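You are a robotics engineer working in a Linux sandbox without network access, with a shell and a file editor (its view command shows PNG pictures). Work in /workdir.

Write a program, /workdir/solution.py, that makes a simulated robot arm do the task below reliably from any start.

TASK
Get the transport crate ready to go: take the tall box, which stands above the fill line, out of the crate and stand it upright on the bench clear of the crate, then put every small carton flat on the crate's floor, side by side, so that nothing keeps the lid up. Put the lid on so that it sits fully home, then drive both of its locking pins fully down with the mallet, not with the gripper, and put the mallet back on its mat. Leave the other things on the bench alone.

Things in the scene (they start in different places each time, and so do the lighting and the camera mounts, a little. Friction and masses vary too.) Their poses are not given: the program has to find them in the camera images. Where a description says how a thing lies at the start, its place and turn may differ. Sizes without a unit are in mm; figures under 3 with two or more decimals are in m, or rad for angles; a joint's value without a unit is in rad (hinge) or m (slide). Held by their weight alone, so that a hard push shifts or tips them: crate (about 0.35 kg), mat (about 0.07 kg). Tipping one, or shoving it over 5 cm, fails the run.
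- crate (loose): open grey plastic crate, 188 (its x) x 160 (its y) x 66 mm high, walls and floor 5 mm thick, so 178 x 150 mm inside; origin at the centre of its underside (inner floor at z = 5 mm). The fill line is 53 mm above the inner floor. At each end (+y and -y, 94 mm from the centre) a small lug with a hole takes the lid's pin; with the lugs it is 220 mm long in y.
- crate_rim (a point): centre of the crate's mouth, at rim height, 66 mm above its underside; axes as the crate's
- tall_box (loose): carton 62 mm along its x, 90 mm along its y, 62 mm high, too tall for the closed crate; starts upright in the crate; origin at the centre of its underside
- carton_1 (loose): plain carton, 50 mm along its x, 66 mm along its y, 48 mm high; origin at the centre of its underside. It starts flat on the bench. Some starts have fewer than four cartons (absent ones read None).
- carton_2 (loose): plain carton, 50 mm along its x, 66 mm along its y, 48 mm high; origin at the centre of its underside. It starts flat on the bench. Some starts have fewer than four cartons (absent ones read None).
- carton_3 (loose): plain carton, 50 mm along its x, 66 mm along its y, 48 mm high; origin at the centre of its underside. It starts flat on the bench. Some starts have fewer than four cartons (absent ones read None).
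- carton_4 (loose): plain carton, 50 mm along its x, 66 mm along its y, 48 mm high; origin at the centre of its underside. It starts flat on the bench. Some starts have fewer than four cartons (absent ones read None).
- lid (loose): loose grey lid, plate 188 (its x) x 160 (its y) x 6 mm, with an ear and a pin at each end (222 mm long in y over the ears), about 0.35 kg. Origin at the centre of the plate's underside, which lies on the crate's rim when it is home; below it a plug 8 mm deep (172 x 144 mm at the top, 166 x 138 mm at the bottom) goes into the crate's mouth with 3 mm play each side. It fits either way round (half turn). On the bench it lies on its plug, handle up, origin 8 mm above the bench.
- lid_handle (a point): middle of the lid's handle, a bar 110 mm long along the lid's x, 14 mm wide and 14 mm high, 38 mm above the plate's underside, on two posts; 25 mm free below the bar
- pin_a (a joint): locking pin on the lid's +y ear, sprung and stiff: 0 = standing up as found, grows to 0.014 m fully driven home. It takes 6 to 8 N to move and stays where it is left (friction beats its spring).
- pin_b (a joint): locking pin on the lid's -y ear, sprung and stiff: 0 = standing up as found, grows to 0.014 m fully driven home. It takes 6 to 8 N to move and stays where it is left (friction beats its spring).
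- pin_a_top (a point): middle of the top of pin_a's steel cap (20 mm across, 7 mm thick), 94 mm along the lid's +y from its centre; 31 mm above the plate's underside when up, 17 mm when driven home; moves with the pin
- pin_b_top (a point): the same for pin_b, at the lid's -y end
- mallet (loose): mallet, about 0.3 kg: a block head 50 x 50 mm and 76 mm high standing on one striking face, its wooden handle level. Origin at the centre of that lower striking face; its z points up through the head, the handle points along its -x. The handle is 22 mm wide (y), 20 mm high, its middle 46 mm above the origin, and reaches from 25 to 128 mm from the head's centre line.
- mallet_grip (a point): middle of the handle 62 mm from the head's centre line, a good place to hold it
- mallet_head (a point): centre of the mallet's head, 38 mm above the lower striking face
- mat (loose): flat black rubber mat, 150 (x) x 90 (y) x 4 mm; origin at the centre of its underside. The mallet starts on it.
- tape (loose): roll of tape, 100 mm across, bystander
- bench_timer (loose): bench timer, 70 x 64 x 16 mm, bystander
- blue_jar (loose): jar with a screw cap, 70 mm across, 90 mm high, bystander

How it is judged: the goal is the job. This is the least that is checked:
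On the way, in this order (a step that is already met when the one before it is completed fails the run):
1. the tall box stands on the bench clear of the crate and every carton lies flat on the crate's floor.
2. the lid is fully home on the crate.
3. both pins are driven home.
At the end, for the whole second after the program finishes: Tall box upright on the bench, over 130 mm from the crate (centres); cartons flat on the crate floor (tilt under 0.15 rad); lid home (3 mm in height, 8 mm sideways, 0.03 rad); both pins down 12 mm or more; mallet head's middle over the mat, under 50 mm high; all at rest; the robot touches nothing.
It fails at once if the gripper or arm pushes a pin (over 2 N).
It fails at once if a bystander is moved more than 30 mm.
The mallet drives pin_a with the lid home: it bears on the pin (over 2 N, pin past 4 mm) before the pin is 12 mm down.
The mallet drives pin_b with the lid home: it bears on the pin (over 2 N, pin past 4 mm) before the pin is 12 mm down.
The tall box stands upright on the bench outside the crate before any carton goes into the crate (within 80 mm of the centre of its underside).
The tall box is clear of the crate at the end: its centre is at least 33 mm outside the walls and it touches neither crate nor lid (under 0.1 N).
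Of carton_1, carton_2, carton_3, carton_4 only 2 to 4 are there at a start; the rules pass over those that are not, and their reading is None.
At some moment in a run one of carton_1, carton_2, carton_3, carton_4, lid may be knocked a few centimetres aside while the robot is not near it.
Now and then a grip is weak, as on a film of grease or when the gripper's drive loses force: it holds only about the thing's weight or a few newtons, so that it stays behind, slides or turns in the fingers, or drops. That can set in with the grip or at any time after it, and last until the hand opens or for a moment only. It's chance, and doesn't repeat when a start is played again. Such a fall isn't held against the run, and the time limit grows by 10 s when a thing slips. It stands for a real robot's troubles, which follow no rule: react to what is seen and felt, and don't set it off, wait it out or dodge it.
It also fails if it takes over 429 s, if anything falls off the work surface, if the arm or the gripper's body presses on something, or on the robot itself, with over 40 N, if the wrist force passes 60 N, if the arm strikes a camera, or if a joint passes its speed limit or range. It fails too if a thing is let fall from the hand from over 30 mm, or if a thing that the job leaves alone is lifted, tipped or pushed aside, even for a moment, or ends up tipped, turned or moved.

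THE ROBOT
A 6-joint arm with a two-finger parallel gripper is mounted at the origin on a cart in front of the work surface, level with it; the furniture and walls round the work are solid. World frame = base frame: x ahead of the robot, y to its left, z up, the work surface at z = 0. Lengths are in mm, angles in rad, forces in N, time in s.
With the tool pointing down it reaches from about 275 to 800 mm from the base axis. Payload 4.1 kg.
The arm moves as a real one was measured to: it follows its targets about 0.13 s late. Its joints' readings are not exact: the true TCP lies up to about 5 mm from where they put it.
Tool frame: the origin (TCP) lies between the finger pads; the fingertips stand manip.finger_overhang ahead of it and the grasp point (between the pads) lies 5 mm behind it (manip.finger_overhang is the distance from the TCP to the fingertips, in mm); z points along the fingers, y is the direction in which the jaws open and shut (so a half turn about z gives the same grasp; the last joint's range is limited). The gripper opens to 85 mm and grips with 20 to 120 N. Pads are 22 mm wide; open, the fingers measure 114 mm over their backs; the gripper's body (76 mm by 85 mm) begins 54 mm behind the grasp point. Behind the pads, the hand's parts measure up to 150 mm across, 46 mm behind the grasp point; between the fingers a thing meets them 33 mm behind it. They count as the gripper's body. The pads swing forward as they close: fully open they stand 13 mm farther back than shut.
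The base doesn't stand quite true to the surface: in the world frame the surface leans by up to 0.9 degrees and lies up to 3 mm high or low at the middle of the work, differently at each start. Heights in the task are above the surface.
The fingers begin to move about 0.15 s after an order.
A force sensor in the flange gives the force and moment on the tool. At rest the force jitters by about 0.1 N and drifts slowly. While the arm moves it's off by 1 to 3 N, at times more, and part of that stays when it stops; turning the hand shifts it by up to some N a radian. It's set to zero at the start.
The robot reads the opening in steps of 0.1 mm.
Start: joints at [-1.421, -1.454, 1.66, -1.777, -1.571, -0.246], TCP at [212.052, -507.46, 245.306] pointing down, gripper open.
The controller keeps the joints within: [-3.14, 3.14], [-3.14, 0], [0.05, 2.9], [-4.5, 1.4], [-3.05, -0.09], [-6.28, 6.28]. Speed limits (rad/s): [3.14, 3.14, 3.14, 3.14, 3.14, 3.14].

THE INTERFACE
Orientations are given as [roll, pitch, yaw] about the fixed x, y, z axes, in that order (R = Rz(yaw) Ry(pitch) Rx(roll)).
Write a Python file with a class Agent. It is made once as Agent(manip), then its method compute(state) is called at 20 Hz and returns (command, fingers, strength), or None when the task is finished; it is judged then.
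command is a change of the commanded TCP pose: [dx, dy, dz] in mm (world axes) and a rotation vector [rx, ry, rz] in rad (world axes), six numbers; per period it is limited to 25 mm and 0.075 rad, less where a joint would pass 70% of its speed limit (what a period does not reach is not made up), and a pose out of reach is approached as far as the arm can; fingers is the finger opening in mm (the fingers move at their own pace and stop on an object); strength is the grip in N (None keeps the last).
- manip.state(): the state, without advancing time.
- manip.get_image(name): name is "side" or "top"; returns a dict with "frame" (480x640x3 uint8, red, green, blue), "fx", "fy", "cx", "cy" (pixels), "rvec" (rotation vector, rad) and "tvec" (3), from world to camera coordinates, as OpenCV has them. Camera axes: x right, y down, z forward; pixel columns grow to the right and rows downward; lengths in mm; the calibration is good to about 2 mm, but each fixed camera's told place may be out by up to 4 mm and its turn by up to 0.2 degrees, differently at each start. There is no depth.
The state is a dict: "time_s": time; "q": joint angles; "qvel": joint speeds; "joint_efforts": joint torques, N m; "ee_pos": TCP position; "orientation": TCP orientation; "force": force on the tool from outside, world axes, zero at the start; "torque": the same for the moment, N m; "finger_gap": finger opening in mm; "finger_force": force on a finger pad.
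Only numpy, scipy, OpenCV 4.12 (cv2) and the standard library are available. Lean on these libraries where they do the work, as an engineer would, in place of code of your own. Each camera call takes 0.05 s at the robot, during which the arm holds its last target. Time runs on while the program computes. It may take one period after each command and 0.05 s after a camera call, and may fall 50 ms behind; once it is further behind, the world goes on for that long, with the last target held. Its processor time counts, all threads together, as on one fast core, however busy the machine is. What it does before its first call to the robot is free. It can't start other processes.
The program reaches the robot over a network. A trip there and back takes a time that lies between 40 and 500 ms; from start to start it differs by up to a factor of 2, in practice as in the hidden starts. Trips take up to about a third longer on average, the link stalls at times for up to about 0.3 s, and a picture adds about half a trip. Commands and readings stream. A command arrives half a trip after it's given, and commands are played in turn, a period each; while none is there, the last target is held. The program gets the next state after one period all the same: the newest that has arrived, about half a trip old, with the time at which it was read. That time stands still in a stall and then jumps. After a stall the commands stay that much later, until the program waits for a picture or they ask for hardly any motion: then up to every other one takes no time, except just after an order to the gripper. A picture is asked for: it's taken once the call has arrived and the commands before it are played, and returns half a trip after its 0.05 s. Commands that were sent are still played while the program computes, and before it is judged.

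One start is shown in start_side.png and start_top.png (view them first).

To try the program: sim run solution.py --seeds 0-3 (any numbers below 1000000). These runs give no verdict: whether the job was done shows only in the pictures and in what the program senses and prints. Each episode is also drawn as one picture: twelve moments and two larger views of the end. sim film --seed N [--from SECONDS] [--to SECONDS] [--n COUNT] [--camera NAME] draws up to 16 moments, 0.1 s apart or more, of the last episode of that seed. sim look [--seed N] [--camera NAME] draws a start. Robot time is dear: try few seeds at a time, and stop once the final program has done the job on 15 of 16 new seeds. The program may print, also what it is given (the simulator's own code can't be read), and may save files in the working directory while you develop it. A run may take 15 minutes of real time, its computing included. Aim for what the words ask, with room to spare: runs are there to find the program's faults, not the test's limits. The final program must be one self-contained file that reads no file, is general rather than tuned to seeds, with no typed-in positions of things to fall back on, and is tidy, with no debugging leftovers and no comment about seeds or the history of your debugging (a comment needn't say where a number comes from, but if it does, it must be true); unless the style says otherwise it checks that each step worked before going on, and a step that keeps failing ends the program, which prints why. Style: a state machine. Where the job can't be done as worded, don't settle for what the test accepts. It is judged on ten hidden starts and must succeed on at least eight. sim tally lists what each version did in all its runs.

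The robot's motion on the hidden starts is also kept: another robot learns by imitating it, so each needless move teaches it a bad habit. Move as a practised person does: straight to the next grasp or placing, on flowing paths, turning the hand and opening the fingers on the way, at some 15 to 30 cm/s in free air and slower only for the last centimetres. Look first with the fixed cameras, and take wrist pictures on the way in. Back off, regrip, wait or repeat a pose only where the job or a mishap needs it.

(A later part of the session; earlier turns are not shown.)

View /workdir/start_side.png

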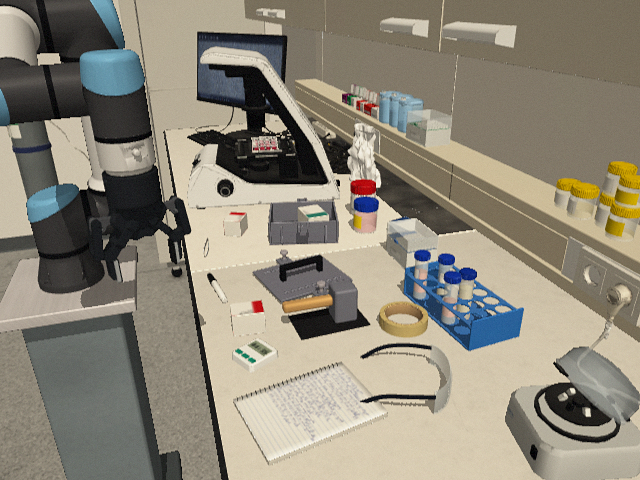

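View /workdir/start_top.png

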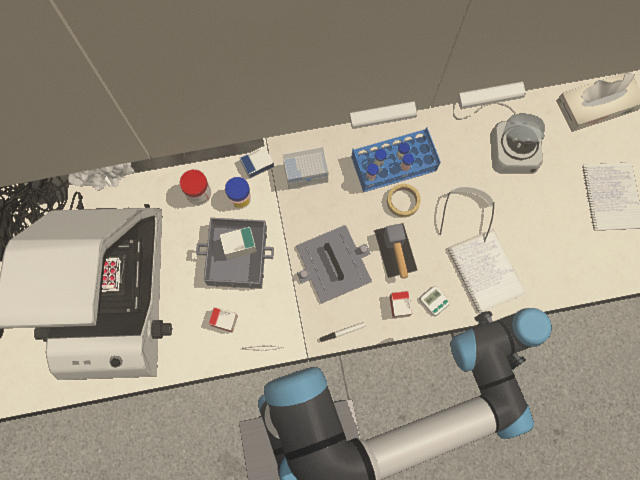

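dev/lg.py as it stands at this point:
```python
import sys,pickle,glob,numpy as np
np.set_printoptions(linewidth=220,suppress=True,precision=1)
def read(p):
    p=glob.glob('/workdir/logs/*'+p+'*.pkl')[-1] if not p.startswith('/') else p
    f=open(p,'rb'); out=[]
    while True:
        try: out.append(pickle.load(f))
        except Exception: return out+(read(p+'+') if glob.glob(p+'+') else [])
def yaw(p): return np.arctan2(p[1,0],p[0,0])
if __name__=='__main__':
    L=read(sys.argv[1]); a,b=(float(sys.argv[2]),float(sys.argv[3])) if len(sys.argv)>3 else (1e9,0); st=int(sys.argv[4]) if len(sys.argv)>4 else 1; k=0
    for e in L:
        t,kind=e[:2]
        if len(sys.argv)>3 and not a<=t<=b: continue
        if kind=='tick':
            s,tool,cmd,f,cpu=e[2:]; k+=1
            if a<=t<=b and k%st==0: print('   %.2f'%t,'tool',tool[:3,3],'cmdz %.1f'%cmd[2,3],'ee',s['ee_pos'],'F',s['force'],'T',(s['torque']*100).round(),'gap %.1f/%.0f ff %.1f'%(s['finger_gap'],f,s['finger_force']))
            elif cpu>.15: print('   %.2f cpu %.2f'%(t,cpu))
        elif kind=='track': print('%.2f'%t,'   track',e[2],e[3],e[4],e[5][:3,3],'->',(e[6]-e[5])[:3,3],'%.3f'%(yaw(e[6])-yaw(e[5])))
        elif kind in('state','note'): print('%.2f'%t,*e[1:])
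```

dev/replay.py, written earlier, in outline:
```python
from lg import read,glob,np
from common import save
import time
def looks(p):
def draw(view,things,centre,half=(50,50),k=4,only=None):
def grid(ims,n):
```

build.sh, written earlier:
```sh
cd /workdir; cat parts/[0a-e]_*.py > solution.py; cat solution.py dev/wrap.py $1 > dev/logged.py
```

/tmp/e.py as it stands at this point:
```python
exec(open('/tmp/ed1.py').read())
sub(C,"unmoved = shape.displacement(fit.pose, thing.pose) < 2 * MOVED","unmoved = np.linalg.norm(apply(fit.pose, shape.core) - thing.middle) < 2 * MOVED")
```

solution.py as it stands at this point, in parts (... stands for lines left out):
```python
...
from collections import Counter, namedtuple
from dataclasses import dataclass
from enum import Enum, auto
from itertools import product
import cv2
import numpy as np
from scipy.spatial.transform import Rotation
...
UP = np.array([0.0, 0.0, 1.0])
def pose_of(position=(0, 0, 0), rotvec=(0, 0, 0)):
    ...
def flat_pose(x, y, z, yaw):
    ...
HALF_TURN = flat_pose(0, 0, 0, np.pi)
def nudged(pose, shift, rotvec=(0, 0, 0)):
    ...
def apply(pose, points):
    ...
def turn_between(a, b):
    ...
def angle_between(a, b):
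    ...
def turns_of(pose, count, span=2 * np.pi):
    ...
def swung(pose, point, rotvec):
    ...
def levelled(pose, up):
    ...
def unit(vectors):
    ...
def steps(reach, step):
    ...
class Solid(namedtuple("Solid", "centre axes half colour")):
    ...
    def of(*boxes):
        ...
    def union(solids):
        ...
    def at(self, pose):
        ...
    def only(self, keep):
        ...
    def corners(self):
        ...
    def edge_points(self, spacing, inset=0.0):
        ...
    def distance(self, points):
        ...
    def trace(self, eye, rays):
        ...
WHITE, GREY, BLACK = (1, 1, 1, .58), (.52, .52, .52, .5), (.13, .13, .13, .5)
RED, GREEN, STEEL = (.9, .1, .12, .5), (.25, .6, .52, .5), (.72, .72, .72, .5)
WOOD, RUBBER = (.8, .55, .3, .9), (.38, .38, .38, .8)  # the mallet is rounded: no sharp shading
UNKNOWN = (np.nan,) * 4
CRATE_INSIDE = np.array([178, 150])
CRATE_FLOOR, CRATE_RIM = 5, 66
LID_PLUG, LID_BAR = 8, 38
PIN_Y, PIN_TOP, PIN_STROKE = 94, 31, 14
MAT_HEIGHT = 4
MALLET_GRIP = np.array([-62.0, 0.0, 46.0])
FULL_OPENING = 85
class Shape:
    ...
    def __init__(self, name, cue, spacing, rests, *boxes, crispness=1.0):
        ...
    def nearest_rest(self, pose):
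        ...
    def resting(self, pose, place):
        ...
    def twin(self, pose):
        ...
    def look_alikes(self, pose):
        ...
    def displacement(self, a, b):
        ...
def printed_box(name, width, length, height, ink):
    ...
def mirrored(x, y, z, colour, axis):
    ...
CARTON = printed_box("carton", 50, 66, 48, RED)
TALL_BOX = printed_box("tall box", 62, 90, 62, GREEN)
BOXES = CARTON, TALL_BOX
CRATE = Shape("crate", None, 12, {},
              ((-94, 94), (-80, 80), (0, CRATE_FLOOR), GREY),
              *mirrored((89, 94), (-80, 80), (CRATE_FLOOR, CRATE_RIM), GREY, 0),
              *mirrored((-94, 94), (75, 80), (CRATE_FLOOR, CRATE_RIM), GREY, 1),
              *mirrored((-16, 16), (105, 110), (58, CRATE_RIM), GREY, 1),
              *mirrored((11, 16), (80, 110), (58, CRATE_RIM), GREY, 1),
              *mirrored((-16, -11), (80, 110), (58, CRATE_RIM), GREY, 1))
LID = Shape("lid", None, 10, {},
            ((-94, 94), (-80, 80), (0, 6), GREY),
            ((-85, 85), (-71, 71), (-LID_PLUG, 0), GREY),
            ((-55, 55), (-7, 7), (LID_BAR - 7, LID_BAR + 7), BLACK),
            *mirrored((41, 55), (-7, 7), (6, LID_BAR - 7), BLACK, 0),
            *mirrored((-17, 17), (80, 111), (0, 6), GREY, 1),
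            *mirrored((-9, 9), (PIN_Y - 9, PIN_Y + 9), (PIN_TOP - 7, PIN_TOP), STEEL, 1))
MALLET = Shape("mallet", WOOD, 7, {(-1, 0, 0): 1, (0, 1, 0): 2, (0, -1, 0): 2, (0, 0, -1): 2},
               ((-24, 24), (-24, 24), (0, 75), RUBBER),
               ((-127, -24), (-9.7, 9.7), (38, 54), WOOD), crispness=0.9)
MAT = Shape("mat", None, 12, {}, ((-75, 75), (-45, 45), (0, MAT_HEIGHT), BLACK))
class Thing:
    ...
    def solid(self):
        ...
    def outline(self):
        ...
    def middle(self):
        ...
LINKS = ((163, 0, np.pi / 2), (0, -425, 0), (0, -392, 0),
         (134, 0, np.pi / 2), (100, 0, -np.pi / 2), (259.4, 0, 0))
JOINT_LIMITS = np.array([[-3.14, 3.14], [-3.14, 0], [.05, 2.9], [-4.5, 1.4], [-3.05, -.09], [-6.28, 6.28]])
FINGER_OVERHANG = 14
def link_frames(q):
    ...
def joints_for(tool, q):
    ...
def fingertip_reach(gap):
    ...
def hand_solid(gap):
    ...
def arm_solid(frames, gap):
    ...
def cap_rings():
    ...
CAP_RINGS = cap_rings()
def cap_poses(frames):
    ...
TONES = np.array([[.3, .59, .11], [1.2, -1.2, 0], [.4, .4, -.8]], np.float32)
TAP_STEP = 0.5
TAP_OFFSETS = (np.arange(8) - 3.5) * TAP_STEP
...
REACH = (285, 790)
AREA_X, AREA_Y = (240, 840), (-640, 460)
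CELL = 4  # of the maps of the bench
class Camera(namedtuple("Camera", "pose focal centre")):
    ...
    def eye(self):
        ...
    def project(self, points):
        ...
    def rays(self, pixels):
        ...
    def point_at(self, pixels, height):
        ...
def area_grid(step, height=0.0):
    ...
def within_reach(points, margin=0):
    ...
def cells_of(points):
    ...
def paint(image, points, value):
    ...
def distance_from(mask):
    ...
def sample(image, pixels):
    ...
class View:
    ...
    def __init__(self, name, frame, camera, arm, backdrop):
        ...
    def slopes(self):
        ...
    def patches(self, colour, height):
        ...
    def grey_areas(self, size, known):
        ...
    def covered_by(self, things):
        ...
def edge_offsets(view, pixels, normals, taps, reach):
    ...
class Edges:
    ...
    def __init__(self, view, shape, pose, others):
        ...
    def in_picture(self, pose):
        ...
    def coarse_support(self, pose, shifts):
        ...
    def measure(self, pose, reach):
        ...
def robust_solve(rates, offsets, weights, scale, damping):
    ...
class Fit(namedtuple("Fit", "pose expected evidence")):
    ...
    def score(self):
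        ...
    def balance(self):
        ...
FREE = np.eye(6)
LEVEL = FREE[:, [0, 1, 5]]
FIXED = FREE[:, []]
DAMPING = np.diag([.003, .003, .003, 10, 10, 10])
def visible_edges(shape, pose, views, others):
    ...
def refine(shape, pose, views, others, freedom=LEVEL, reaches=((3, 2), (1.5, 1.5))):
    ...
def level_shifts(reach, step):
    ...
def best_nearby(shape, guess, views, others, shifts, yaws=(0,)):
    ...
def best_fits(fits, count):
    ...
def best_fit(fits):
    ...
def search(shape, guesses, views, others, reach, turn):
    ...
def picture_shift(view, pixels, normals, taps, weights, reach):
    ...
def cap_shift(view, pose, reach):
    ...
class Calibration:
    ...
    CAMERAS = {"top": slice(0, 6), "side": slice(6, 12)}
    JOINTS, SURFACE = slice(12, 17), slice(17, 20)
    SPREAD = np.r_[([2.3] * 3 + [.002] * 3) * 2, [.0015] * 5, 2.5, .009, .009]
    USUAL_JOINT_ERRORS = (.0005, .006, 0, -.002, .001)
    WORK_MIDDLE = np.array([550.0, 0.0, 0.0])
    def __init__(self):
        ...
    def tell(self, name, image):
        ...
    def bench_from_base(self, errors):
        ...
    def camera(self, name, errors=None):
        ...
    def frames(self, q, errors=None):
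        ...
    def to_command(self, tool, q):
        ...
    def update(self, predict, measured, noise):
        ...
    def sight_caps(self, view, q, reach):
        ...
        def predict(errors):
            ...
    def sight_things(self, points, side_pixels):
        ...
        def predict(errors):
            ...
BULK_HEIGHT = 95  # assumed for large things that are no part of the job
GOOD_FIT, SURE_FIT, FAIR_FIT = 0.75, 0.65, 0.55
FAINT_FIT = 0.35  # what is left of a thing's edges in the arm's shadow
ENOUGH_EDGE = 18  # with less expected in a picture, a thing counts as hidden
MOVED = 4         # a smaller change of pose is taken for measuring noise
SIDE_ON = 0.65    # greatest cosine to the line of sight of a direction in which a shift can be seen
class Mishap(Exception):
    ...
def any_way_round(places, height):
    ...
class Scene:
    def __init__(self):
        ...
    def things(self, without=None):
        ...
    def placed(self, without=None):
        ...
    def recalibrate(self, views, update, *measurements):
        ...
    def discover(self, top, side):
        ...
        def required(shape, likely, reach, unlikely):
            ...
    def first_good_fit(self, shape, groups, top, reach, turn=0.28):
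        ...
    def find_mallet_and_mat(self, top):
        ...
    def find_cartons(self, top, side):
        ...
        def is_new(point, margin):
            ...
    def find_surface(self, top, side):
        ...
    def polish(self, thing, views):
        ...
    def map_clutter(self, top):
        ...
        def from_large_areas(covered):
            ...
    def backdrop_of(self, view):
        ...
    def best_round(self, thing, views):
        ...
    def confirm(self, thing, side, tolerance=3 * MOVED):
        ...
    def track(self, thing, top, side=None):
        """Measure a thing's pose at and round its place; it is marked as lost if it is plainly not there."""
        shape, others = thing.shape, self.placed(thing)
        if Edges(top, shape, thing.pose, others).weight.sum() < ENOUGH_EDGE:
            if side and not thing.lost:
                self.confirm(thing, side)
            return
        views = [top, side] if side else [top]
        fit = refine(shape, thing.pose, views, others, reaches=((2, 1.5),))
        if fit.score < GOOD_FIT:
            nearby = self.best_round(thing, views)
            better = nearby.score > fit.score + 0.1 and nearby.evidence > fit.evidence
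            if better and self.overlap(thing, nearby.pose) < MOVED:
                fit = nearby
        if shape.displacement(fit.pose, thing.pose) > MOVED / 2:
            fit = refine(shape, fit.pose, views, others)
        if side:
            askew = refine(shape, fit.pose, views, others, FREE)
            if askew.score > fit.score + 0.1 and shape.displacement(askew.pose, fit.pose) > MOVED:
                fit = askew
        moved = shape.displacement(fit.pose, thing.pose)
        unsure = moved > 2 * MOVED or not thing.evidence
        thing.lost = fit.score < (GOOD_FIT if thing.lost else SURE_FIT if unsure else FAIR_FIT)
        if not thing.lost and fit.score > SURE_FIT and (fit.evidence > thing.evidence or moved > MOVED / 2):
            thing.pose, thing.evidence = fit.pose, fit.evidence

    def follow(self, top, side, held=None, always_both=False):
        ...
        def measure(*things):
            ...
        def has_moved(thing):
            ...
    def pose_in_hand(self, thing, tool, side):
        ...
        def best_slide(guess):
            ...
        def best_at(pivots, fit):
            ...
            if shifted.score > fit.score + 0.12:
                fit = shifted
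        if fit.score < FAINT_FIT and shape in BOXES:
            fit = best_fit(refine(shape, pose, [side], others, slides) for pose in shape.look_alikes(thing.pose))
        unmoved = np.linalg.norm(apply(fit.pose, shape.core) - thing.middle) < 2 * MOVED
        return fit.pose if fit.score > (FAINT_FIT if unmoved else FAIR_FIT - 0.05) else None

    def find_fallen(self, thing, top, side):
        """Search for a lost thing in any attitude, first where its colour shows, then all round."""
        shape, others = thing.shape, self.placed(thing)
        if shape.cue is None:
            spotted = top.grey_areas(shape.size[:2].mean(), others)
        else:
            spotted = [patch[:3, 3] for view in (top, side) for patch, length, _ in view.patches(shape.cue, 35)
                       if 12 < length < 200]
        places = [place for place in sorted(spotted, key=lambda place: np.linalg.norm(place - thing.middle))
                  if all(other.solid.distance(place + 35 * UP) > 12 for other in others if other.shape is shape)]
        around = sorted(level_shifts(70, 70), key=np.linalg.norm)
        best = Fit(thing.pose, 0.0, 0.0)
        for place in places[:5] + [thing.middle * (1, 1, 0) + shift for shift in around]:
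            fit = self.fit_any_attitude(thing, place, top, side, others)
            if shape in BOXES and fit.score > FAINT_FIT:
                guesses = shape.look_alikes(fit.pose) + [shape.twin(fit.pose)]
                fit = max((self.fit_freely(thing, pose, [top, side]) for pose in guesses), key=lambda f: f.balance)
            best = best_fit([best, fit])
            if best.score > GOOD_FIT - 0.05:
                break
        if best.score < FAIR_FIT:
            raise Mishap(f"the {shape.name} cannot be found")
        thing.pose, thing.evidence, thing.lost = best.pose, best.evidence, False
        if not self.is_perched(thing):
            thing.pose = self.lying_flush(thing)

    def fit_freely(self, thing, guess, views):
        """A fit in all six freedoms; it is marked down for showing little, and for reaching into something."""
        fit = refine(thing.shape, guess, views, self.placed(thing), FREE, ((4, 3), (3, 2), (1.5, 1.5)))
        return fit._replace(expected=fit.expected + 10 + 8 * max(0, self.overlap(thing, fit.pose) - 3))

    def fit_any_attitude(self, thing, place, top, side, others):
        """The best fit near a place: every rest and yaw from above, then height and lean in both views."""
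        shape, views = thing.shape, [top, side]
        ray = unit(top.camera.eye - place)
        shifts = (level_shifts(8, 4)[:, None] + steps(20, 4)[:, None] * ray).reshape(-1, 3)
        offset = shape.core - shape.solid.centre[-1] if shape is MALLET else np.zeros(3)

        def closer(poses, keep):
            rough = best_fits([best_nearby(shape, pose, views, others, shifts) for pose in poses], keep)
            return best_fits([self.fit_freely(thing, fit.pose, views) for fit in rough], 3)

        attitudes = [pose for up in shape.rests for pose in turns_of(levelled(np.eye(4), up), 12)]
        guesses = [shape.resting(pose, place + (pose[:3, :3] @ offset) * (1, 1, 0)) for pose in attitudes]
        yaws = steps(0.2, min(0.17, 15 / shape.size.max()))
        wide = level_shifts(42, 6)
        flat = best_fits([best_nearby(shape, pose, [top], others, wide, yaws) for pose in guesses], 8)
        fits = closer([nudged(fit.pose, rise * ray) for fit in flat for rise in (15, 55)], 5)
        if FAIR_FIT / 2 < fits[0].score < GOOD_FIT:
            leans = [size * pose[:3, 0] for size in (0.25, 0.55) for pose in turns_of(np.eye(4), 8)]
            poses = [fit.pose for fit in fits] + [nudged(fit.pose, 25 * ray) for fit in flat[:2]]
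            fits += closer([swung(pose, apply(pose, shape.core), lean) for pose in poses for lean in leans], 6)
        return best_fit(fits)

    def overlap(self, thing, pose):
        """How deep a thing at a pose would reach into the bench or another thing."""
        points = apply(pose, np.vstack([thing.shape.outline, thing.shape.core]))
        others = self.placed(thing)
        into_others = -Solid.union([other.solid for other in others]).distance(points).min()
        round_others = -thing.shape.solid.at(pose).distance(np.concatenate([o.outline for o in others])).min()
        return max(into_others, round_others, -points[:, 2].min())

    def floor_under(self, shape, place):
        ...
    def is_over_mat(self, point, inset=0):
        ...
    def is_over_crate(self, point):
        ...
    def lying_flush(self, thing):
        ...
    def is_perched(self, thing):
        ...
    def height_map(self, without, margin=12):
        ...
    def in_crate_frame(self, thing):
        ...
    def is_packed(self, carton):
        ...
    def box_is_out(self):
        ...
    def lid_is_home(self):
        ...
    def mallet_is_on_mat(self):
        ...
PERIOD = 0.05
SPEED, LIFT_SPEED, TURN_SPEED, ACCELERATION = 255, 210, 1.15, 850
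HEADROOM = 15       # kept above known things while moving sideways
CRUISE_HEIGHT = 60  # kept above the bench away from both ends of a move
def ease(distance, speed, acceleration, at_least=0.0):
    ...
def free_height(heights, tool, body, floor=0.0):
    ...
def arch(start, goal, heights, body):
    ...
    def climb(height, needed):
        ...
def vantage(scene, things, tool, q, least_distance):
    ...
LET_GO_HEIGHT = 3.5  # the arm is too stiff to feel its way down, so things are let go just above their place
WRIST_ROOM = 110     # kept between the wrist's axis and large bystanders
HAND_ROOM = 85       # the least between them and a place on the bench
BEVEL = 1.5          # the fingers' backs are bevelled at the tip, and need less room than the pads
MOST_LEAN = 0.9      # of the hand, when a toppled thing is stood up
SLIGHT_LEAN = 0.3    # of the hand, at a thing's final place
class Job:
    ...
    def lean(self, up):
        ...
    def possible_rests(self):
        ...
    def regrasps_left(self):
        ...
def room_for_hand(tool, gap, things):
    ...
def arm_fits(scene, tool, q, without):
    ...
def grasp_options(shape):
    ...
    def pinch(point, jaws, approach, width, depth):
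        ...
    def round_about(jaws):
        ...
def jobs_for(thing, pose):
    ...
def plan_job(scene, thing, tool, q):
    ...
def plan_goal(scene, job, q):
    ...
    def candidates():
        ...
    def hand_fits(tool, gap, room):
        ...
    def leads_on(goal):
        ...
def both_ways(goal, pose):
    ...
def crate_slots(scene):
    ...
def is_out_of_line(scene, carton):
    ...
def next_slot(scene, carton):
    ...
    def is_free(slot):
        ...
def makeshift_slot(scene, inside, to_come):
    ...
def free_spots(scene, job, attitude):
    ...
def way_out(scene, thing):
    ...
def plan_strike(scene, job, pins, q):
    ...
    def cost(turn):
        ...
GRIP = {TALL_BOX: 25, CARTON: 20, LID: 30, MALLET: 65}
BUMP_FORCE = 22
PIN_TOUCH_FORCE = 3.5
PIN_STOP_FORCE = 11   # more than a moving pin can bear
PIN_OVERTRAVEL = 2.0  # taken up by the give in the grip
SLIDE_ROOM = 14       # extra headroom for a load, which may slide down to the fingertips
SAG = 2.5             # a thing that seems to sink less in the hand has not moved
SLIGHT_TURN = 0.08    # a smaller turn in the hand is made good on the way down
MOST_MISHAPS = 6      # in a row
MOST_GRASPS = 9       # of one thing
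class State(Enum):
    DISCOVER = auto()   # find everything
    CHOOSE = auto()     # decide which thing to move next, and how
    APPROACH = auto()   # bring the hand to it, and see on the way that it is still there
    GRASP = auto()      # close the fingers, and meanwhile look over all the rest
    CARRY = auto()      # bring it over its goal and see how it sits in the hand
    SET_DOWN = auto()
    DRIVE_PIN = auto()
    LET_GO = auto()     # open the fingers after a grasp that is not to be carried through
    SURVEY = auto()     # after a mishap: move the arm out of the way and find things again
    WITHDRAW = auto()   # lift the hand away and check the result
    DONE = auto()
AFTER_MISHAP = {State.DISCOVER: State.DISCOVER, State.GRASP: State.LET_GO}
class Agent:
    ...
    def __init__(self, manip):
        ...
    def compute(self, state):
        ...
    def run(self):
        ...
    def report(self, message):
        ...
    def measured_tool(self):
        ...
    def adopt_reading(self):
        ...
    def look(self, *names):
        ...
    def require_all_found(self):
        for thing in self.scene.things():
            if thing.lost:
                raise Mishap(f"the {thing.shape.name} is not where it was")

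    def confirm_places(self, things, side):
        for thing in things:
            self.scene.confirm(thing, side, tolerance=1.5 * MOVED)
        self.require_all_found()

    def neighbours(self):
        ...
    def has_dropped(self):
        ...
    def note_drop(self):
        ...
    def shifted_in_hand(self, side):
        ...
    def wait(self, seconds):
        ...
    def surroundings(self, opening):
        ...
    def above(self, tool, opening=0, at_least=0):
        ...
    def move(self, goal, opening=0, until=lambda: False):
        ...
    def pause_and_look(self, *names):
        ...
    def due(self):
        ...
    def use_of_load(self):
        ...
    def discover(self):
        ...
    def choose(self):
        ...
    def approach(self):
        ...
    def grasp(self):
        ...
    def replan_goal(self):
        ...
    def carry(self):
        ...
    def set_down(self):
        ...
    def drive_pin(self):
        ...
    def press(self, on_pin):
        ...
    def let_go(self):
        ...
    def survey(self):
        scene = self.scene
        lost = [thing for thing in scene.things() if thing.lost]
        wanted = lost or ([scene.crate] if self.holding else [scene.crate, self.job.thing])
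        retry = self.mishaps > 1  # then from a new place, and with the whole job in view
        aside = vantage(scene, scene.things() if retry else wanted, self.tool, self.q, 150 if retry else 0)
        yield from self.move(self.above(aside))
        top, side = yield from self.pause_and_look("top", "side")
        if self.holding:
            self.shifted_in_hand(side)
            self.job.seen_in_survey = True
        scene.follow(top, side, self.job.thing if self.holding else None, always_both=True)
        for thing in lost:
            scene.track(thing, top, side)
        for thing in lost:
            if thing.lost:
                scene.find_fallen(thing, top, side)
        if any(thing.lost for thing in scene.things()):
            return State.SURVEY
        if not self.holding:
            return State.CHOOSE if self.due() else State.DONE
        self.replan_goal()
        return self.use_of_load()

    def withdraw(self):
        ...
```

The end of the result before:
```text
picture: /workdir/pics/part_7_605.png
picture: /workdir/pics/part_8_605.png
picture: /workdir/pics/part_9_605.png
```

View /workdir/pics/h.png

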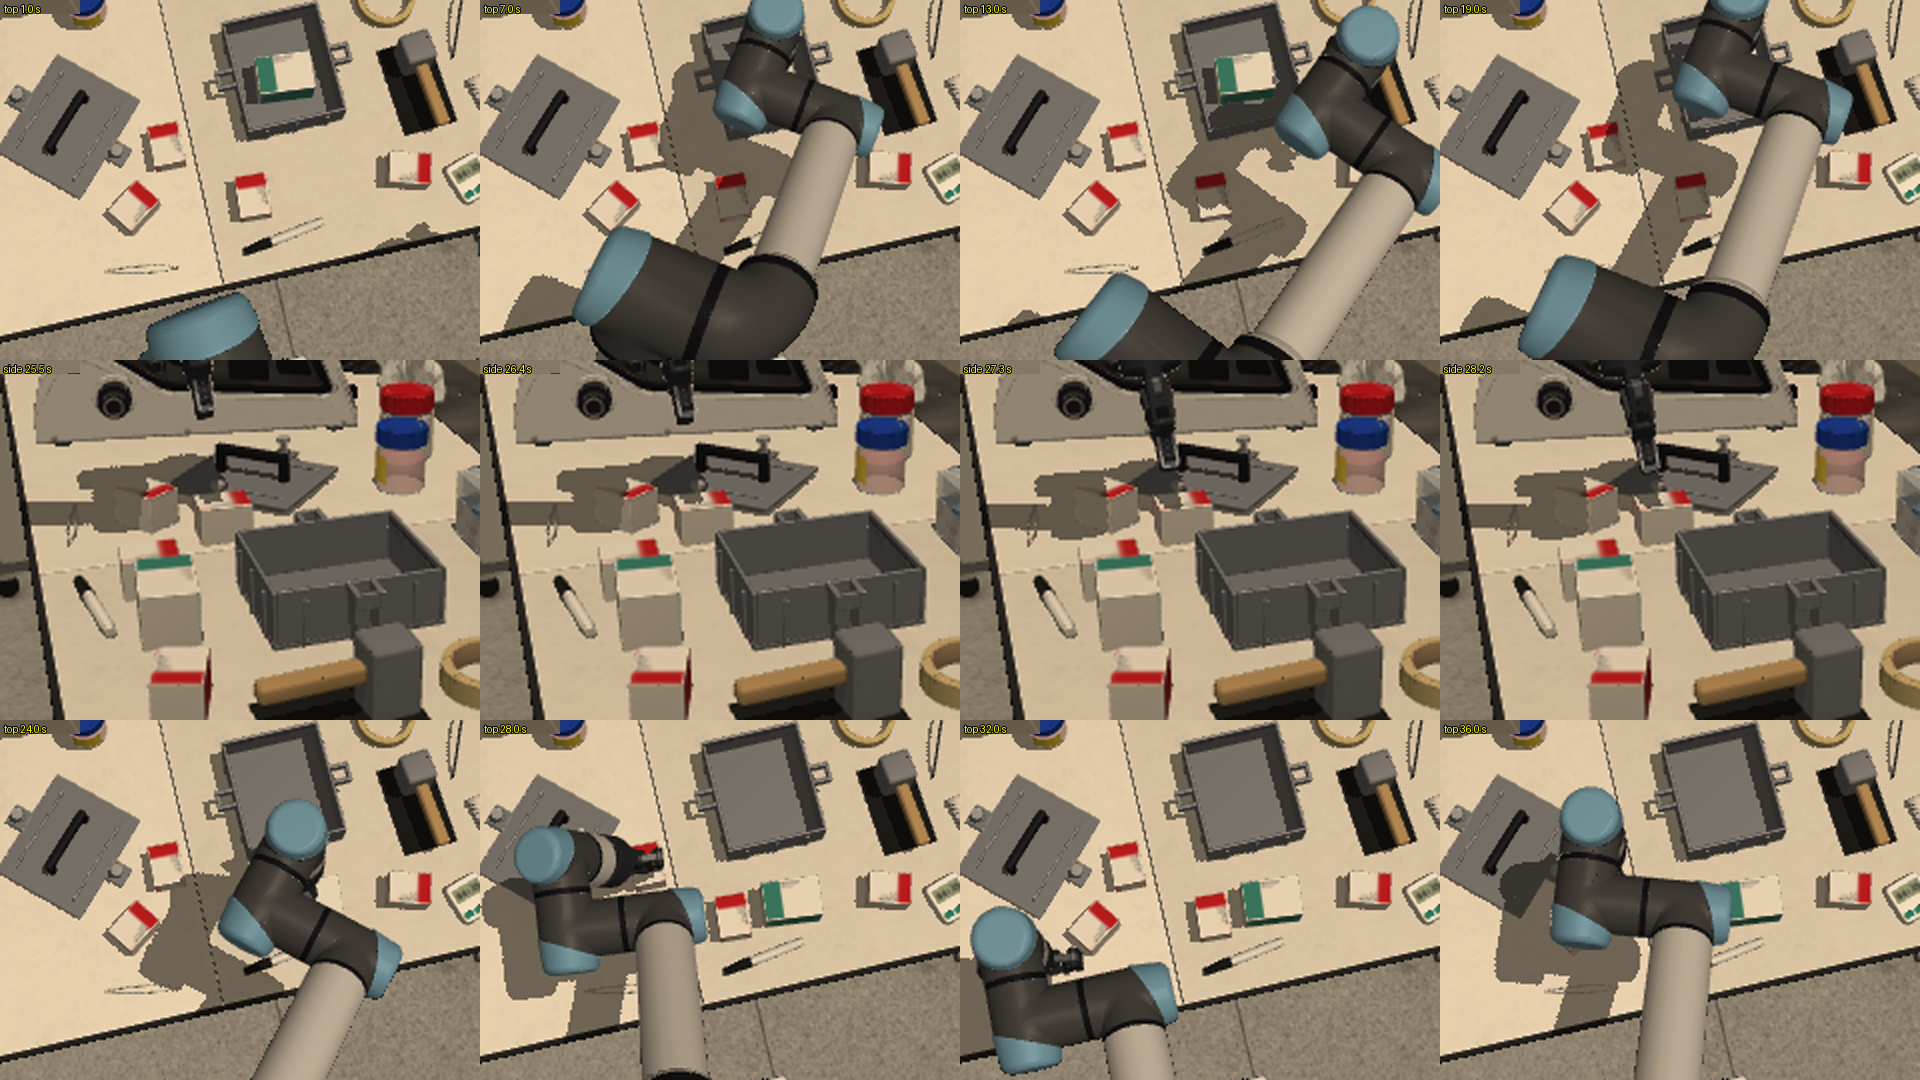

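```bash
cd /workdir && sim run dev/logged.py --seeds 605,501 2>&1 | grep -v drawn; cd dev; export OMP_NUM_THREADS=1 OPENBLAS_NUM_THREADS=1; for f in $(ls -t ../logs/*.pkl | head -2); do echo == $f; python3 lg.py $(basename $f .pkl) | awk '$1<36' | grep -v "track \(mat\|mallet\)" | cut -c1-170; done
```

```text
seed 605: ran (91.68 s, 12.4 s of it while the program computed)
  peaks (forces smoothed over 0.04 s; joint_speed as a share of its limit): {'wrist_N': 11.19, 'joint_speed': 0.39}
  printed:
    log /workdir/logs/1799230750_472.pkl
    5.9 s, GRASP: the carton is not where it was
    28.4 s, GRASP: the fingers did not close on the carton
    90.1 s, the crate is packed, closed and locked, and the mallet is on its mat
seed 501: ran (104.44 s, 18.02 s of it while the program computed)
  peaks (forces smoothed over 0.04 s; joint_speed as a share of its limit): {'wrist_N': 11.66, 'joint_speed': 0.49}
  printed:
    log /workdir/logs/1799230749_982.pkl
    12.9 s, APPROACH: the tall box is not where it was
    51.9 s, CARRY: the carton slipped out of the fingers
    103.0 s, the crate is packed, closed and locked, and the mallet is on its mat
2 run
== ../logs/1799230749_982.pkl
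0.00 state discover None
0.82 state choose None
0.82 state approach tall box
   0.82 cpu 1.84
5.61    track CONFIRM tall box [] ok 0.87/83 [573.9 165.1   5. ] -> [0. 0. 0.] 0.000
6.30 state grasp tall box
6.95    track lid ['top'] ok 0.76/93 [ 575.8 -174.6    8. ] -> [0. 0. 0.] 0.000
6.95    track crate ['top'] ok 0.85/25 [560.  168.3   0. ] -> [0. 0. 0.] 0.000
6.95    track carton ['top'] ok 0.94/62 [ 320.5 -364.1    0. ] -> [0. 0. 0.] 0.000
6.95    track carton ['top'] ok 0.93/62 [429.9 -73.2   0. ] -> [0. 0. 0.] 0.000
6.95    track carton ['top'] ok 0.93/134 [ 430.7 -302.6   -0. ] -> [0. 0. 0.] 0.000
6.95    track carton ['top'] ok  [512.3   3.1   0. ] -> [0. 0. 0.] 0.000
6.95 state carry tall box
9.44    track INHAND tall box [] 0.89/122 [623.9 -16.   31.2] -> [-2.1 -0.7  1.6] 0.000
9.44    track CONFIRM lid [] ok 0.61/94 0.63/94 0.63/94 0.21/95 [ 575.6 -174.5    8. ] -> [0. 0. 0.] 0.000
9.44    track CONFIRM carton [] ok 0.80/141 [512.2   3.1   0. ] -> [0. 0. 0.] 0.000
9.44 state set_down tall box
   9.44 cpu 0.17
10.24 state choose tall box
10.24 state approach carton
   10.24 cpu 0.32
12.94    track CONFIRM carton [] ok 0.83/141 [512.3   3.1   0. ] -> [0. 0. 0.] 0.000
12.94    track CONFIRM tall box [] LOST 0.25/139 0.71/139 0.71/141 0.71/141 [624.2 -16.    0. ] -> [0. 0. 0.] 0.000
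12.94    track CONFIRM lid [] LOST 0.10/94 0.12/94 0.54/95 0.24/87 [ 575.8 -174.6    8. ] -> [0. 0. 0.] 0.000
12.94    track CONFIRM carton [] ok 0.76/72 [429.9 -73.2  -0. ] -> [0. 0. 0.] 0.000
12.94 note APPROACH: the tall box is not where it was
12.94 state survey carton
   12.94 cpu 0.33
15.75    track crate ['top', 'side'] ok 0.83/217 0.83/216 [559.8 168.6   0. ] -> [0. 0. 0.] 0.000
15.75    track carton ['top', 'side'] ok 0.84/132 0.84/131 [ 320.4 -364.     0. ] -> [0. 0. 0.] 0.000
15.75    track carton ['top', 'side'] ok 0.86/137 0.85/139 [429.8 -73.1  -0. ] -> [0. 0. 0.] 0.000
15.75    track carton ['top', 'side'] ok 0.86/203 0.87/186 [ 430.5 -302.5   -0. ] -> [0. 0. 0.] 0.000
15.75    track carton ['top', 'side'] ok 0.90/259 0.91/266 [512.2   3.3  -0. ] -> [0. 0. 0.] 0.000
15.75    track tall box ['top', 'side'] LOST 0.70/210 0.68/211 0.68/211 0.68/212 0.70/210 [624.  -15.9   0. ] -> [0. 0. 0.] 0.000
15.75    track lid ['top', 'side'] LOST 0.13/188 0.61/179 0.17/179 0.61/179 0.61/179 [ 575.6 -174.4    8. ] -> [0. 0. 0.] 0.000
15.75 state choose carton
15.75 state approach carton
   15.75 cpu 35.33
33.36    track CONFIRM carton [] ok 0.74/72 [429.7 -73.1  -0. ] -> [0. 0. 0.] 0.000
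33.36    track CONFIRM lid [] ok 0.61/87 [ 596.1 -138.4    8. ] -> [0. 0. 0.] 0.000
33.36    track CONFIRM carton [] ok 0.88/82 [512.1   3.2  -0. ] -> [0. 0. 0.] 0.000
34.06 state grasp carton
34.75    track lid ['top'] ok 0.75/62 [ 596.1 -138.3    8. ] -> [0. 0. 0.] 0.000
34.75    track crate ['top'] ok 0.86/124 [559.9 168.6   0. ] -> [0. 0. 0.] 0.000
34.75    track tall box ['top'] ok 0.81/56 0.87/53 [628.   -3.7   0. ] -> [ 1.3 -3.5  0. ] -0.039
34.75    track carton ['top'] ok 0.93/62 [ 320.3 -364.     0. ] -> [0. 0. 0.] 0.000
34.75    track carton ['top'] ok 0.92/134 [ 430.5 -302.5   -0. ] -> [0. 0. 0.] 0.000
34.75    track carton ['top'] ok 0.93/92 [512.2   3.3  -0. ] -> [0. 0. 0.] 0.000
34.75 state carry carton
== ../logs/1799230750_472.pkl
0.00 state discover None
0.75 state choose None
0.75 state approach tall box
   0.75 cpu 2.20
4.48    track CONFIRM tall box [] ok 0.60/86 0.63/86 0.63/86 0.64/88 [ 582.1 -231.2    5. ] -> [0. 0. 0.] 0.000
   4.48 cpu 0.20
5.28 state grasp tall box
5.88    track lid ['top'] ok 0.90/90 [588.9 128.8   8. ] -> [0. 0. 0.] 0.000
5.88    track crate ['top'] ok 0.64/53 0.63/55 0.40/35 [ 594.  -229.5    0. ] -> [0. 0. 0.] 0.000
5.88    track carton ['top'] LOST 0.51/69 0.56/69 0.58/72 [ 403.6 -135.9    0. ] -> [0. 0. 0.] 0.000
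5.88    track carton ['top'] ok 0.90/62 [514.6 -20.1   0. ] -> [0. 0. 0.] 0.000
5.88    track carton ['top'] ok 0.94/36 [429.6  50.9   0. ] -> [0. 0. 0.] 0.000
5.88    track carton ['top'] ok 0.96/62 [ 391.6 -386.3    0. ] -> [0. 0. 0.] 0.000
5.88 note GRASP: the carton is not where it was
5.88 state let_go tall box
   5.88 cpu 0.21
6.52 state survey tall box
8.80    track lid ['top', 'side'] ok 0.88/123 0.90/124 [588.8 128.6   8. ] -> [0. 0. 0.] 0.000
8.80    track crate ['top', 'side'] ok 0.70/180 0.70/180 0.25/180 0.70/180 [ 593.9 -229.6    0. ] -> [0. 0. 0.] 0.000
8.80    track tall box ['top', 'side'] ok 0.86/207 0.87/207 [ 582.  -230.6    5. ] -> [0. 0. 0.] 0.000
8.80    track CONFIRM mat [] ok 0.86/20 [ 529.1 -442.     0. ] -> [0. 0. 0.] 0.000
8.80    track CONFIRM mallet [] ok 0.85/34 [ 572.4 -445.5    4. ] -> [0. 0. 0.] 0.000
8.80    track carton ['top', 'side'] ok 0.93/124 0.94/122 [514.5 -20.3   0. ] -> [0. 0. 0.] 0.000
8.80    track carton ['top', 'side'] ok 0.92/136 0.92/137 [429.6  50.7   0. ] -> [ 0. -0.  0.] -0.000
8.80    track CONFIRM carton [] ok 0.89/97 [ 391.5 -386.4    0. ] -> [0. 0. 0.] 0.000
8.80    track carton ['top', 'side'] ok 0.89/97 [ 391.5 -386.4    0. ] -> [0. 0. 0.] 0.000
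8.80    track carton ['top', 'side'] LOST 0.50/129 0.50/129 0.51/126 0.57/120 [ 403.5 -136.1    0. ] -> [0. 0. 0.] 0.000
8.80 state choose tall box
8.80 state approach tall box
   8.80 cpu 16.51
18.65    track CONFIRM tall box [] ok 0.61/86 0.67/86 0.67/86 0.67/88 [ 582.  -230.6    5. ] -> [0. 0. 0.] 0.000
19.43 state grasp tall box
20.07    track lid ['top'] ok 0.90/90 [588.9 129.    8. ] -> [0. 0. 0.] 0.000
20.07    track crate ['top'] ok 0.64/53 0.63/55 0.38/33 [ 594.  -229.3    0. ] -> [0. 0. 0.] 0.000
20.07    track carton ['top'] ok 0.85/50 [500.8 -38.1  66. ] -> [0. 0. 0.] 0.000
20.07    track carton ['top'] ok  [514.6 -20.    0. ] -> [0. 0. 0.] 0.000
20.07    track carton ['top'] ok 0.94/34 [429.6  51.    0. ] -> [0. 0. 0.] 0.000
20.07    track carton ['top'] ok 0.96/62 [ 391.6 -386.2    0. ] -> [0. 0. 0.] 0.000
20.07 state carry tall box
   20.07 cpu 0.17
22.52    track INHAND tall box [] 0.48/63 0.48/62 0.17/45 0.48/62 0.50/60 [ 408.  -232.2   31.6] -> [ 0.  -0.   0.5] 0.000
22.52 state set_down tall box
23.47 state choose tall box
23.47 state approach carton
   23.47 cpu 1.19
26.74    track CONFIRM carton [] ok 0.54/35 0.42/35 0.35/27 0.22/35 [501.2 -38.4  66. ] -> [0. 0. 0.] 0.000
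26.74    track CONFIRM lid [] ok 0.77/65 [589.4 129.    8. ] -> [0. 0. 0.] 0.000
26.74    track CONFIRM carton [] ok 0.92/66 [515.  -20.2   0. ] -> [0. 0. 0.] 0.000
26.74    track CONFIRM carton [] ok 0.65/65 [430.   50.8  -0. ] -> [0. 0. 0.] 0.000
27.69 state grasp carton
28.38 note GRASP: the fingers did not close on the carton
28.38 state let_go carton
28.99 state survey carton
31.69    track lid ['top', 'side'] ok 0.87/162 0.90/162 [589.  129.1   8. ] -> [0. 0. 0.] 0.000
31.69    track crate ['top', 'side'] ok 0.80/205 0.80/206 [ 594.1 -229.6    0. ] -> [ 0. -0.  0.] 0.001
31.69    track tall box ['top', 'side'] ok 0.81/221 0.82/214 [ 407.8 -232.     0. ] -> [-0.5  0.9  0. ] -0.000
31.69    track carton ['top', 'side'] ok 0.94/132 0.95/130 [514.6 -20.1   0. ] -> [ 0.1 -0.1  0. ] -0.000
31.69    track carton ['top', 'side'] ok 0.92/129 0.93/128 [429.5  51.   -0. ] -> [0. 0. 0.] 0.000
31.69    track carton ['top', 'side'] ok 0.92/174 0.92/174 [ 391.5 -386.6    0. ] -> [ 0.1 -0.1  0. ] -0.000
31.69    track carton ['top', 'side'] LOST 0.73/85 0.71/83 0.61/80 0.70/76 [500.8 -38.2  66. ] -> [0. 0. 0.] 0.000
31.69 state choose carton
31.69 state approach carton
   31.69 cpu 2.12
34.58    track CONFIRM carton [] ok 0.79/64 [429.6  51.   -0. ] -> [0. 0. 0.] 0.000
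34.58    track CONFIRM lid [] ok 0.80/81 [589.  129.1   8. ] -> [0. 0. 0.] 0.000
34.58    track CONFIRM carton [] ok 0.92/70 [514.7 -20.1   0. ] -> [0. 0. 0.] 0.000
35.28 state grasp carton
35.93    track lid ['top'] ok 0.91/67 [589.  129.1   8. ] -> [0. 0. 0.] 0.000
35.93    track crate ['top'] ok 0.73/121 0.72/121 0.16/119 [ 594.2 -229.6    0. ] -> [0. 0. 0.] 0.000
35.93    track tall box ['top'] ok 0.81/129 [ 407.3 -231.1    0. ] -> [0. 0. 0.] 0.000
35.93    track carton ['top'] ok 0.88/60 [ 403.9 -135.6    0. ] -> [0. 0. 0.] 0.000
35.93    track carton ['top'] ok 0.96/53 [514.7 -20.1   0. ] -> [0. 0. 0.] 0.000
35.93    track carton ['top'] ok 0.93/73 [ 391.6 -386.7    0. ] -> [0. 0. 0.] 0.000
35.93 state carry carton
   35.93 cpu 0.32
```

```bash
cd /workdir && cp solution.py /tmp/before_shadow.py && python3 - <<'EOF'
exec(open('/tmp/ed1.py').read())
between(C,"        fit = refine(shape, thing.pose, views, others, reaches=((2, 1.5),))\n        if fit.score < GOOD_FIT:","        if shape.displacement(fit.pose, thing.pose) > MOVED / 2:",'''        fit = refine(shape, thing.pose, views, others, reaches=((2, 1.5),))
        rivalled = False
        if fit.score < GOOD_FIT:
            nearby = self.best_round(thing, views)
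            rivalled = nearby.score > fit.score + 0.1 and nearby.evidence > fit.evidence
            if rivalled and self.overlap(thing, nearby.pose) < MOVED:
                fit = nearby
''')
sub(C,"""        unsure = moved > 2 * MOVED or not thing.evidence
        thing.lost = fit.score < (GOOD_FIT if thing.lost else SURE_FIT if unsure else FAIR_FIT)
""","""        if thing.lost:
            needed = GOOD_FIT
        elif moved > 2 * MOVED or not thing.evidence:
            needed = SURE_FIT
        else:
            needed = FAIR_FIT if rivalled else FAINT_FIT + 0.05
        thing.lost = fit.score < needed
""")
between(C,"        best = Fit(thing.pose, 0.0, 0.0)\n        for place in places[:5]","    def fit_any_attitude(",'''        best = self.fit_freely(thing, self.best_round(thing, [top, side]).pose, [top, side])
        for place in places[:5] + [thing.middle * (1, 1, 0) + shift for shift in around]:
            fit = self.fit_any_attitude(thing, place, top, side, others)
            if shape in BOXES and fit.score > FAINT_FIT:
                guesses = shape.look_alikes(fit.pose) + [shape.twin(fit.pose)]
                fit = max((self.fit_freely(thing, pose, [top, side]) for pose in guesses), key=lambda f: f.balance)
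            agreed = shape.displacement(fit.pose, best.pose) < MOVED
            best = best_fit([best, fit])
            if best.score > (FAIR_FIT if agreed else GOOD_FIT - 0.05) and fit.score > FAIR_FIT:
                break
        if best.score < FAIR_FIT:
            raise Mishap(f"the {shape.name} cannot be found")
        thing.pose, thing.evidence, thing.lost = best.pose, best.evidence, False
        if not self.is_perched(thing):
            thing.pose = self.lying_flush(thing)

    def fit_freely(self, thing, guess, views):
        """A fit in all six freedoms, marked down for showing little, reaching into something, or floating."""
        fit = refine(thing.shape, guess, views, self.placed(thing), FREE, ((4, 3), (3, 2), (1.5, 1.5)))
        depth = self.overlap(thing, fit.pose)
        on_clutter = np.median(self.from_clutter[cells_of(apply(fit.pose, thing.shape.outline))]) < 2 * CELL
        misfit = depth if on_clutter else abs(depth)
        return fit._replace(expected=fit.expected + 10 + 8 * max(0, misfit - 3))

''')
sub(C,'"""How deep a thing at a pose would reach into the bench or another thing."""','"""How deep a thing at a pose would reach into the bench or another thing; negative if it touches none."""')
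EOF
sh build.sh; python3 -m pyflakes solution.py; awk 'length>116{print FILENAME": "FNR": "length}' parts/*.py; cd dev; export OMP_NUM_THREADS=1 OPENBLAS_NUM_THREADS=1
cat > t_reg.py <<'EOF'
from replay import *
import os,sys,copy,importlib.util
from multiprocessing import Pool
np.set_printoptions(precision=0,suppress=True)
src=open('/tmp/before_shadow.py').read()
import textwrap,re
def method(n):
    m=re.search(r'\n    def %s\(.*?(?=\n    def )'%n,src,re.S); return m.group(0)
import replay
exec('class Old(Scene):'+''.join(method(n) for n in ('track','find_fallen','fit_freely')),replay.__dict__)
def one(p):
    out=[]; n=0
    try:
      for t,st,V,things,job,cal,tool in looks(p):
        if V[0].name!='top' or len(things)<5: continue
        R=[]
        for cls in (replay.Old,Scene):
            T=[copy.copy(x) for x in things]; sc=scene_of(T,cal); sc.__class__=cls
            held=None
            if job and (job[2] or st=='grasp'): held=min((x for x in T if x.shape.name==job[0]),key=lambda x:np.linalg.norm(x.pose-tool@np.linalg.inv(job[1])))
            lost=[x for x in T if x.lost]; side=V[1] if len(V)>1 else None; t0=time.process_time(); ff=[]
            sc.follow(V[0],side,held,always_both=st=='survey')
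            if st=='survey':
                for x in lost: sc.track(x,*V)
                for x in lost:
                    if x.lost:
                        ff.append(T.index(x))
                        try: sc.find_fallen(x,*V)
                        except Mishap: pass
            R.append((T,time.process_time()-t0,ff))
        n+=1
        for k,(a,b) in enumerate(zip(R[0][0],R[1][0])):
            d=a.shape.displacement(a.pose,b.pose)
            if a.lost!=b.lost or d>2 or k in R[0][2]:
                out.append('%s %s %.1f %s %s: old %s %s up%.2f %.0fs | new %s %s up%.2f %.0fs  d=%.0f'%('**' if a.lost!=b.lost or d>3 else '  ',p[-8:],t,st,a.shape.name,'LOST' if a.lost else 'ok',a.middle,a.pose[2,2],R[0][1],'LOST' if b.lost else 'ok',b.middle,b.pose[2,2],R[1][1],d))
    except Exception as e: out.append('%s ERR %r'%(p,e))
    return out,n
if __name__=='__main__':
    P=sorted(os.path.basename(f)[:-4] for f in glob.glob('../logs/*.pkl'))
    R=Pool(4).map(one,P,1)
    for o,_ in R: print(*o,sep='\n') if o else 0
    print(sum(n for _,n in R),'looks')
EOF
python3 t_reg.py
```

```text
   22659_11 36.1 survey carton: old ok [558. 198.  30.] up0.00 1s | new ok [558. 198.  30.] up0.00 1s  d=0
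   22659_11 62.3 survey carton: old ok [563. 161.  38.] up0.00 1s | new ok [563. 161.  38.] up0.00 1s  d=0
   22659_11 91.6 survey carton: old ok [540. -22.  24.] up1.00 1s | new ok [540. -22.  24.] up1.00 1s  d=0
   22659_11 100.5 survey carton: old ok [565.  25.  65.] up0.86 1s | new ok [565.  25.  65.] up0.86 1s  d=0
   22659_11 111.5 survey carton: old ok [589. -16.  24.] up-1.00 4s | new ok [589. -16.  24.] up-1.00 4s  d=0
   2659_400 10.1 survey tall box: old ok [ 368. -199.   41.] up-0.97 8s | new ok [ 368. -199.   41.] up-0.97 7s  d=0
   3262_490 63.6 survey carton: old LOST [ 638. -159.   29.] up1.00 6s | new LOST [ 638. -159.   29.] up1.00 6s  d=0
   3262_490 68.3 survey carton: old LOST [ 638. -159.   29.] up1.00 7s | new LOST [ 638. -159.   29.] up1.00 5s  d=0
   3262_490 73.2 survey carton: old LOST [ 638. -159.   29.] up1.00 6s | new LOST [ 638. -159.   29.] up1.00 6s  d=0
   3262_490 78.0 survey carton: old LOST [ 638. -159.   29.] up1.00 7s | new LOST [ 638. -159.   29.] up1.00 6s  d=0
   3262_490 82.7 survey carton: old LOST [ 638. -159.   29.] up1.00 7s | new LOST [ 638. -159.   29.] up1.00 6s  d=0
** 3262_862 40.9 survey crate: old ok [ 546. -212.   11.] up0.99 11s | new ok [ 547. -211.   10.] up0.99 6s  d=248
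   3262_862 43.0 survey carton: old LOST [ 511. -210.   29.] up1.00 8s | new LOST [ 511. -210.   29.] up1.00 9s  d=0
   3262_862 43.0 survey carton: old LOST [ 581. -219.   29.] up1.00 8s | new LOST [ 581. -219.   29.] up1.00 9s  d=0
   3262_862 47.9 survey carton: old LOST [ 511. -210.   29.] up1.00 9s | new LOST [ 511. -210.   29.] up1.00 9s  d=0
   3262_862 47.9 survey carton: old ok [ 489. -157.   27.] up-1.00 9s | new ok [ 489. -157.   27.] up-1.00 9s  d=0
   3262_862 52.8 survey carton: old LOST [ 511. -211.   29.] up1.00 8s | new LOST [ 511. -211.   29.] up1.00 8s  d=0
   3262_862 52.8 survey carton: old LOST [ 581. -219.   29.] up1.00 8s | new LOST [ 581. -219.   29.] up1.00 8s  d=0
   3262_862 57.8 survey carton: old LOST [ 511. -211.   29.] up1.00 9s | new LOST [ 511. -211.   29.] up1.00 10s  d=0
   3262_862 57.8 survey carton: old LOST [ 581. -219.   29.] up1.00 9s | new LOST [ 581. -219.   29.] up1.00 10s  d=0
   3262_862 63.0 survey carton: old LOST [ 511. -211.   29.] up1.00 10s | new LOST [ 511. -211.   29.] up1.00 11s  d=0
   3262_862 63.0 survey carton: old ok [ 490. -155.   30.] up-0.00 10s | new ok [ 490. -155.   30.] up-0.00 11s  d=0
   3675_243 29.9 survey lid: old ok [ 613. -190.   11.] up1.00 1s | new ok [ 613. -190.   11.] up1.00 1s  d=0
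   24799_36 46.5 survey mallet: old LOST [491.  -3.  38.] up1.00 8s | new LOST [491.  -3.  38.] up1.00 8s  d=0
   24799_36 53.1 survey mallet: old LOST [491.  -3.  38.] up1.00 7s | new LOST [491.  -3.  38.] up1.00 7s  d=0
   24799_36 58.7 survey mallet: old LOST [491.  -3.  38.] up1.00 8s | new LOST [491.  -3.  38.] up1.00 8s  d=0
   24799_36 64.1 survey mallet: old LOST [491.  -3.  38.] up1.00 8s | new LOST [491.  -3.  38.] up1.00 7s  d=0
   4799_766 50.2 survey mallet: old LOST [521.  56.  38.] up1.00 6s | new LOST [521.  56.  38.] up1.00 7s  d=0
   4799_766 55.7 survey mallet: old ok [ 364. -198.   43.] up0.92 7s | new ok [ 364. -198.   43.] up0.92 7s  d=0
   4799_766 61.9 survey mallet: old LOST [521.  56.  38.] up1.00 7s | new LOST [521.  56.  38.] up1.00 7s  d=0
   4799_766 68.3 survey mallet: old ok [ 364. -198.   43.] up0.92 8s | new ok [ 364. -198.   43.] up0.92 8s  d=0
   4799_766 74.4 survey mallet: old LOST [521.  56.  38.] up1.00 7s | new LOST [521.  56.  38.] up1.00 8s  d=0
   0749_982 15.8 survey tall box: old ok [628.  -4.  31.] up1.00 28s | new ok [628.  -4.  31.] up1.00 7s  d=0
** 0749_982 15.8 survey lid: old ok [ 596. -138.   11.] up1.00 28s | new ok [ 596. -138.   11.] up1.00 7s  d=247
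** 0750_472 5.8 grasp carton: old LOST [ 404. -136.   24.] up1.00 0s | new ok [ 404. -136.   24.] up1.00 0s  d=0
** 0750_472 8.8 survey carton: old ok [499. -24.  93.] up1.00 13s | new ok [620. 454.  73.] up-0.96 11s  d=554
   0750_472 31.7 survey carton: old ok [ 404. -136.   24.] up1.00 1s | new ok [ 404. -136.   24.] up1.00 1s  d=0
377 looks
```

```bash
cd /workdir && python3 - <<'EOF'
exec(open('/tmp/ed1.py').read())
sub(C,"""        on_clutter = np.median(self.from_clutter[cells_of(apply(fit.pose, thing.shape.outline))]) < 2 * CELL
        misfit = depth if on_clutter else abs(depth)
""","""        cells = cells_of(apply(fit.pose, thing.shape.outline))
        on_low_clutter = np.median(self.from_clutter[cells]) < 2 * CELL < np.median(self.from_sure_bulk[cells])
        misfit = depth if on_low_clutter and depth > -30 else abs(depth)
""")
EOF
sh build.sh; python3 -m pyflakes solution.py; awk 'length>116{print FILENAME": "FNR": "length}' parts/*.py; cd dev; export OMP_NUM_THREADS=1 OPENBLAS_NUM_THREADS=1; python3 t_reg.py | grep '^\*\*\|ERR\|looks'; python3 t_disc.py 0 76 | grep -c goal; python3 t_disc.py 0 76 | grep "FAIL\|None\|inf"
```

```text
** 3262_862 40.9 survey crate: old ok [ 546. -212.   11.] up0.99 9s | new ok [ 547. -211.   10.] up0.99 5s  d=248
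** 0749_982 15.8 survey lid: old ok [ 596. -138.   11.] up1.00 36s | new ok [ 596. -138.   11.] up1.00 8s  d=247
** 0750_472 5.8 grasp carton: old LOST [ 404. -136.   24.] up1.00 0s | new ok [ 404. -136.   24.] up1.00 0s  d=0
** 0750_472 8.8 survey carton: old ok [499. -24.  93.] up1.00 17s | new LOST [ 403. -136.   24.] up1.00 11s  d=166
377 looks
76
```

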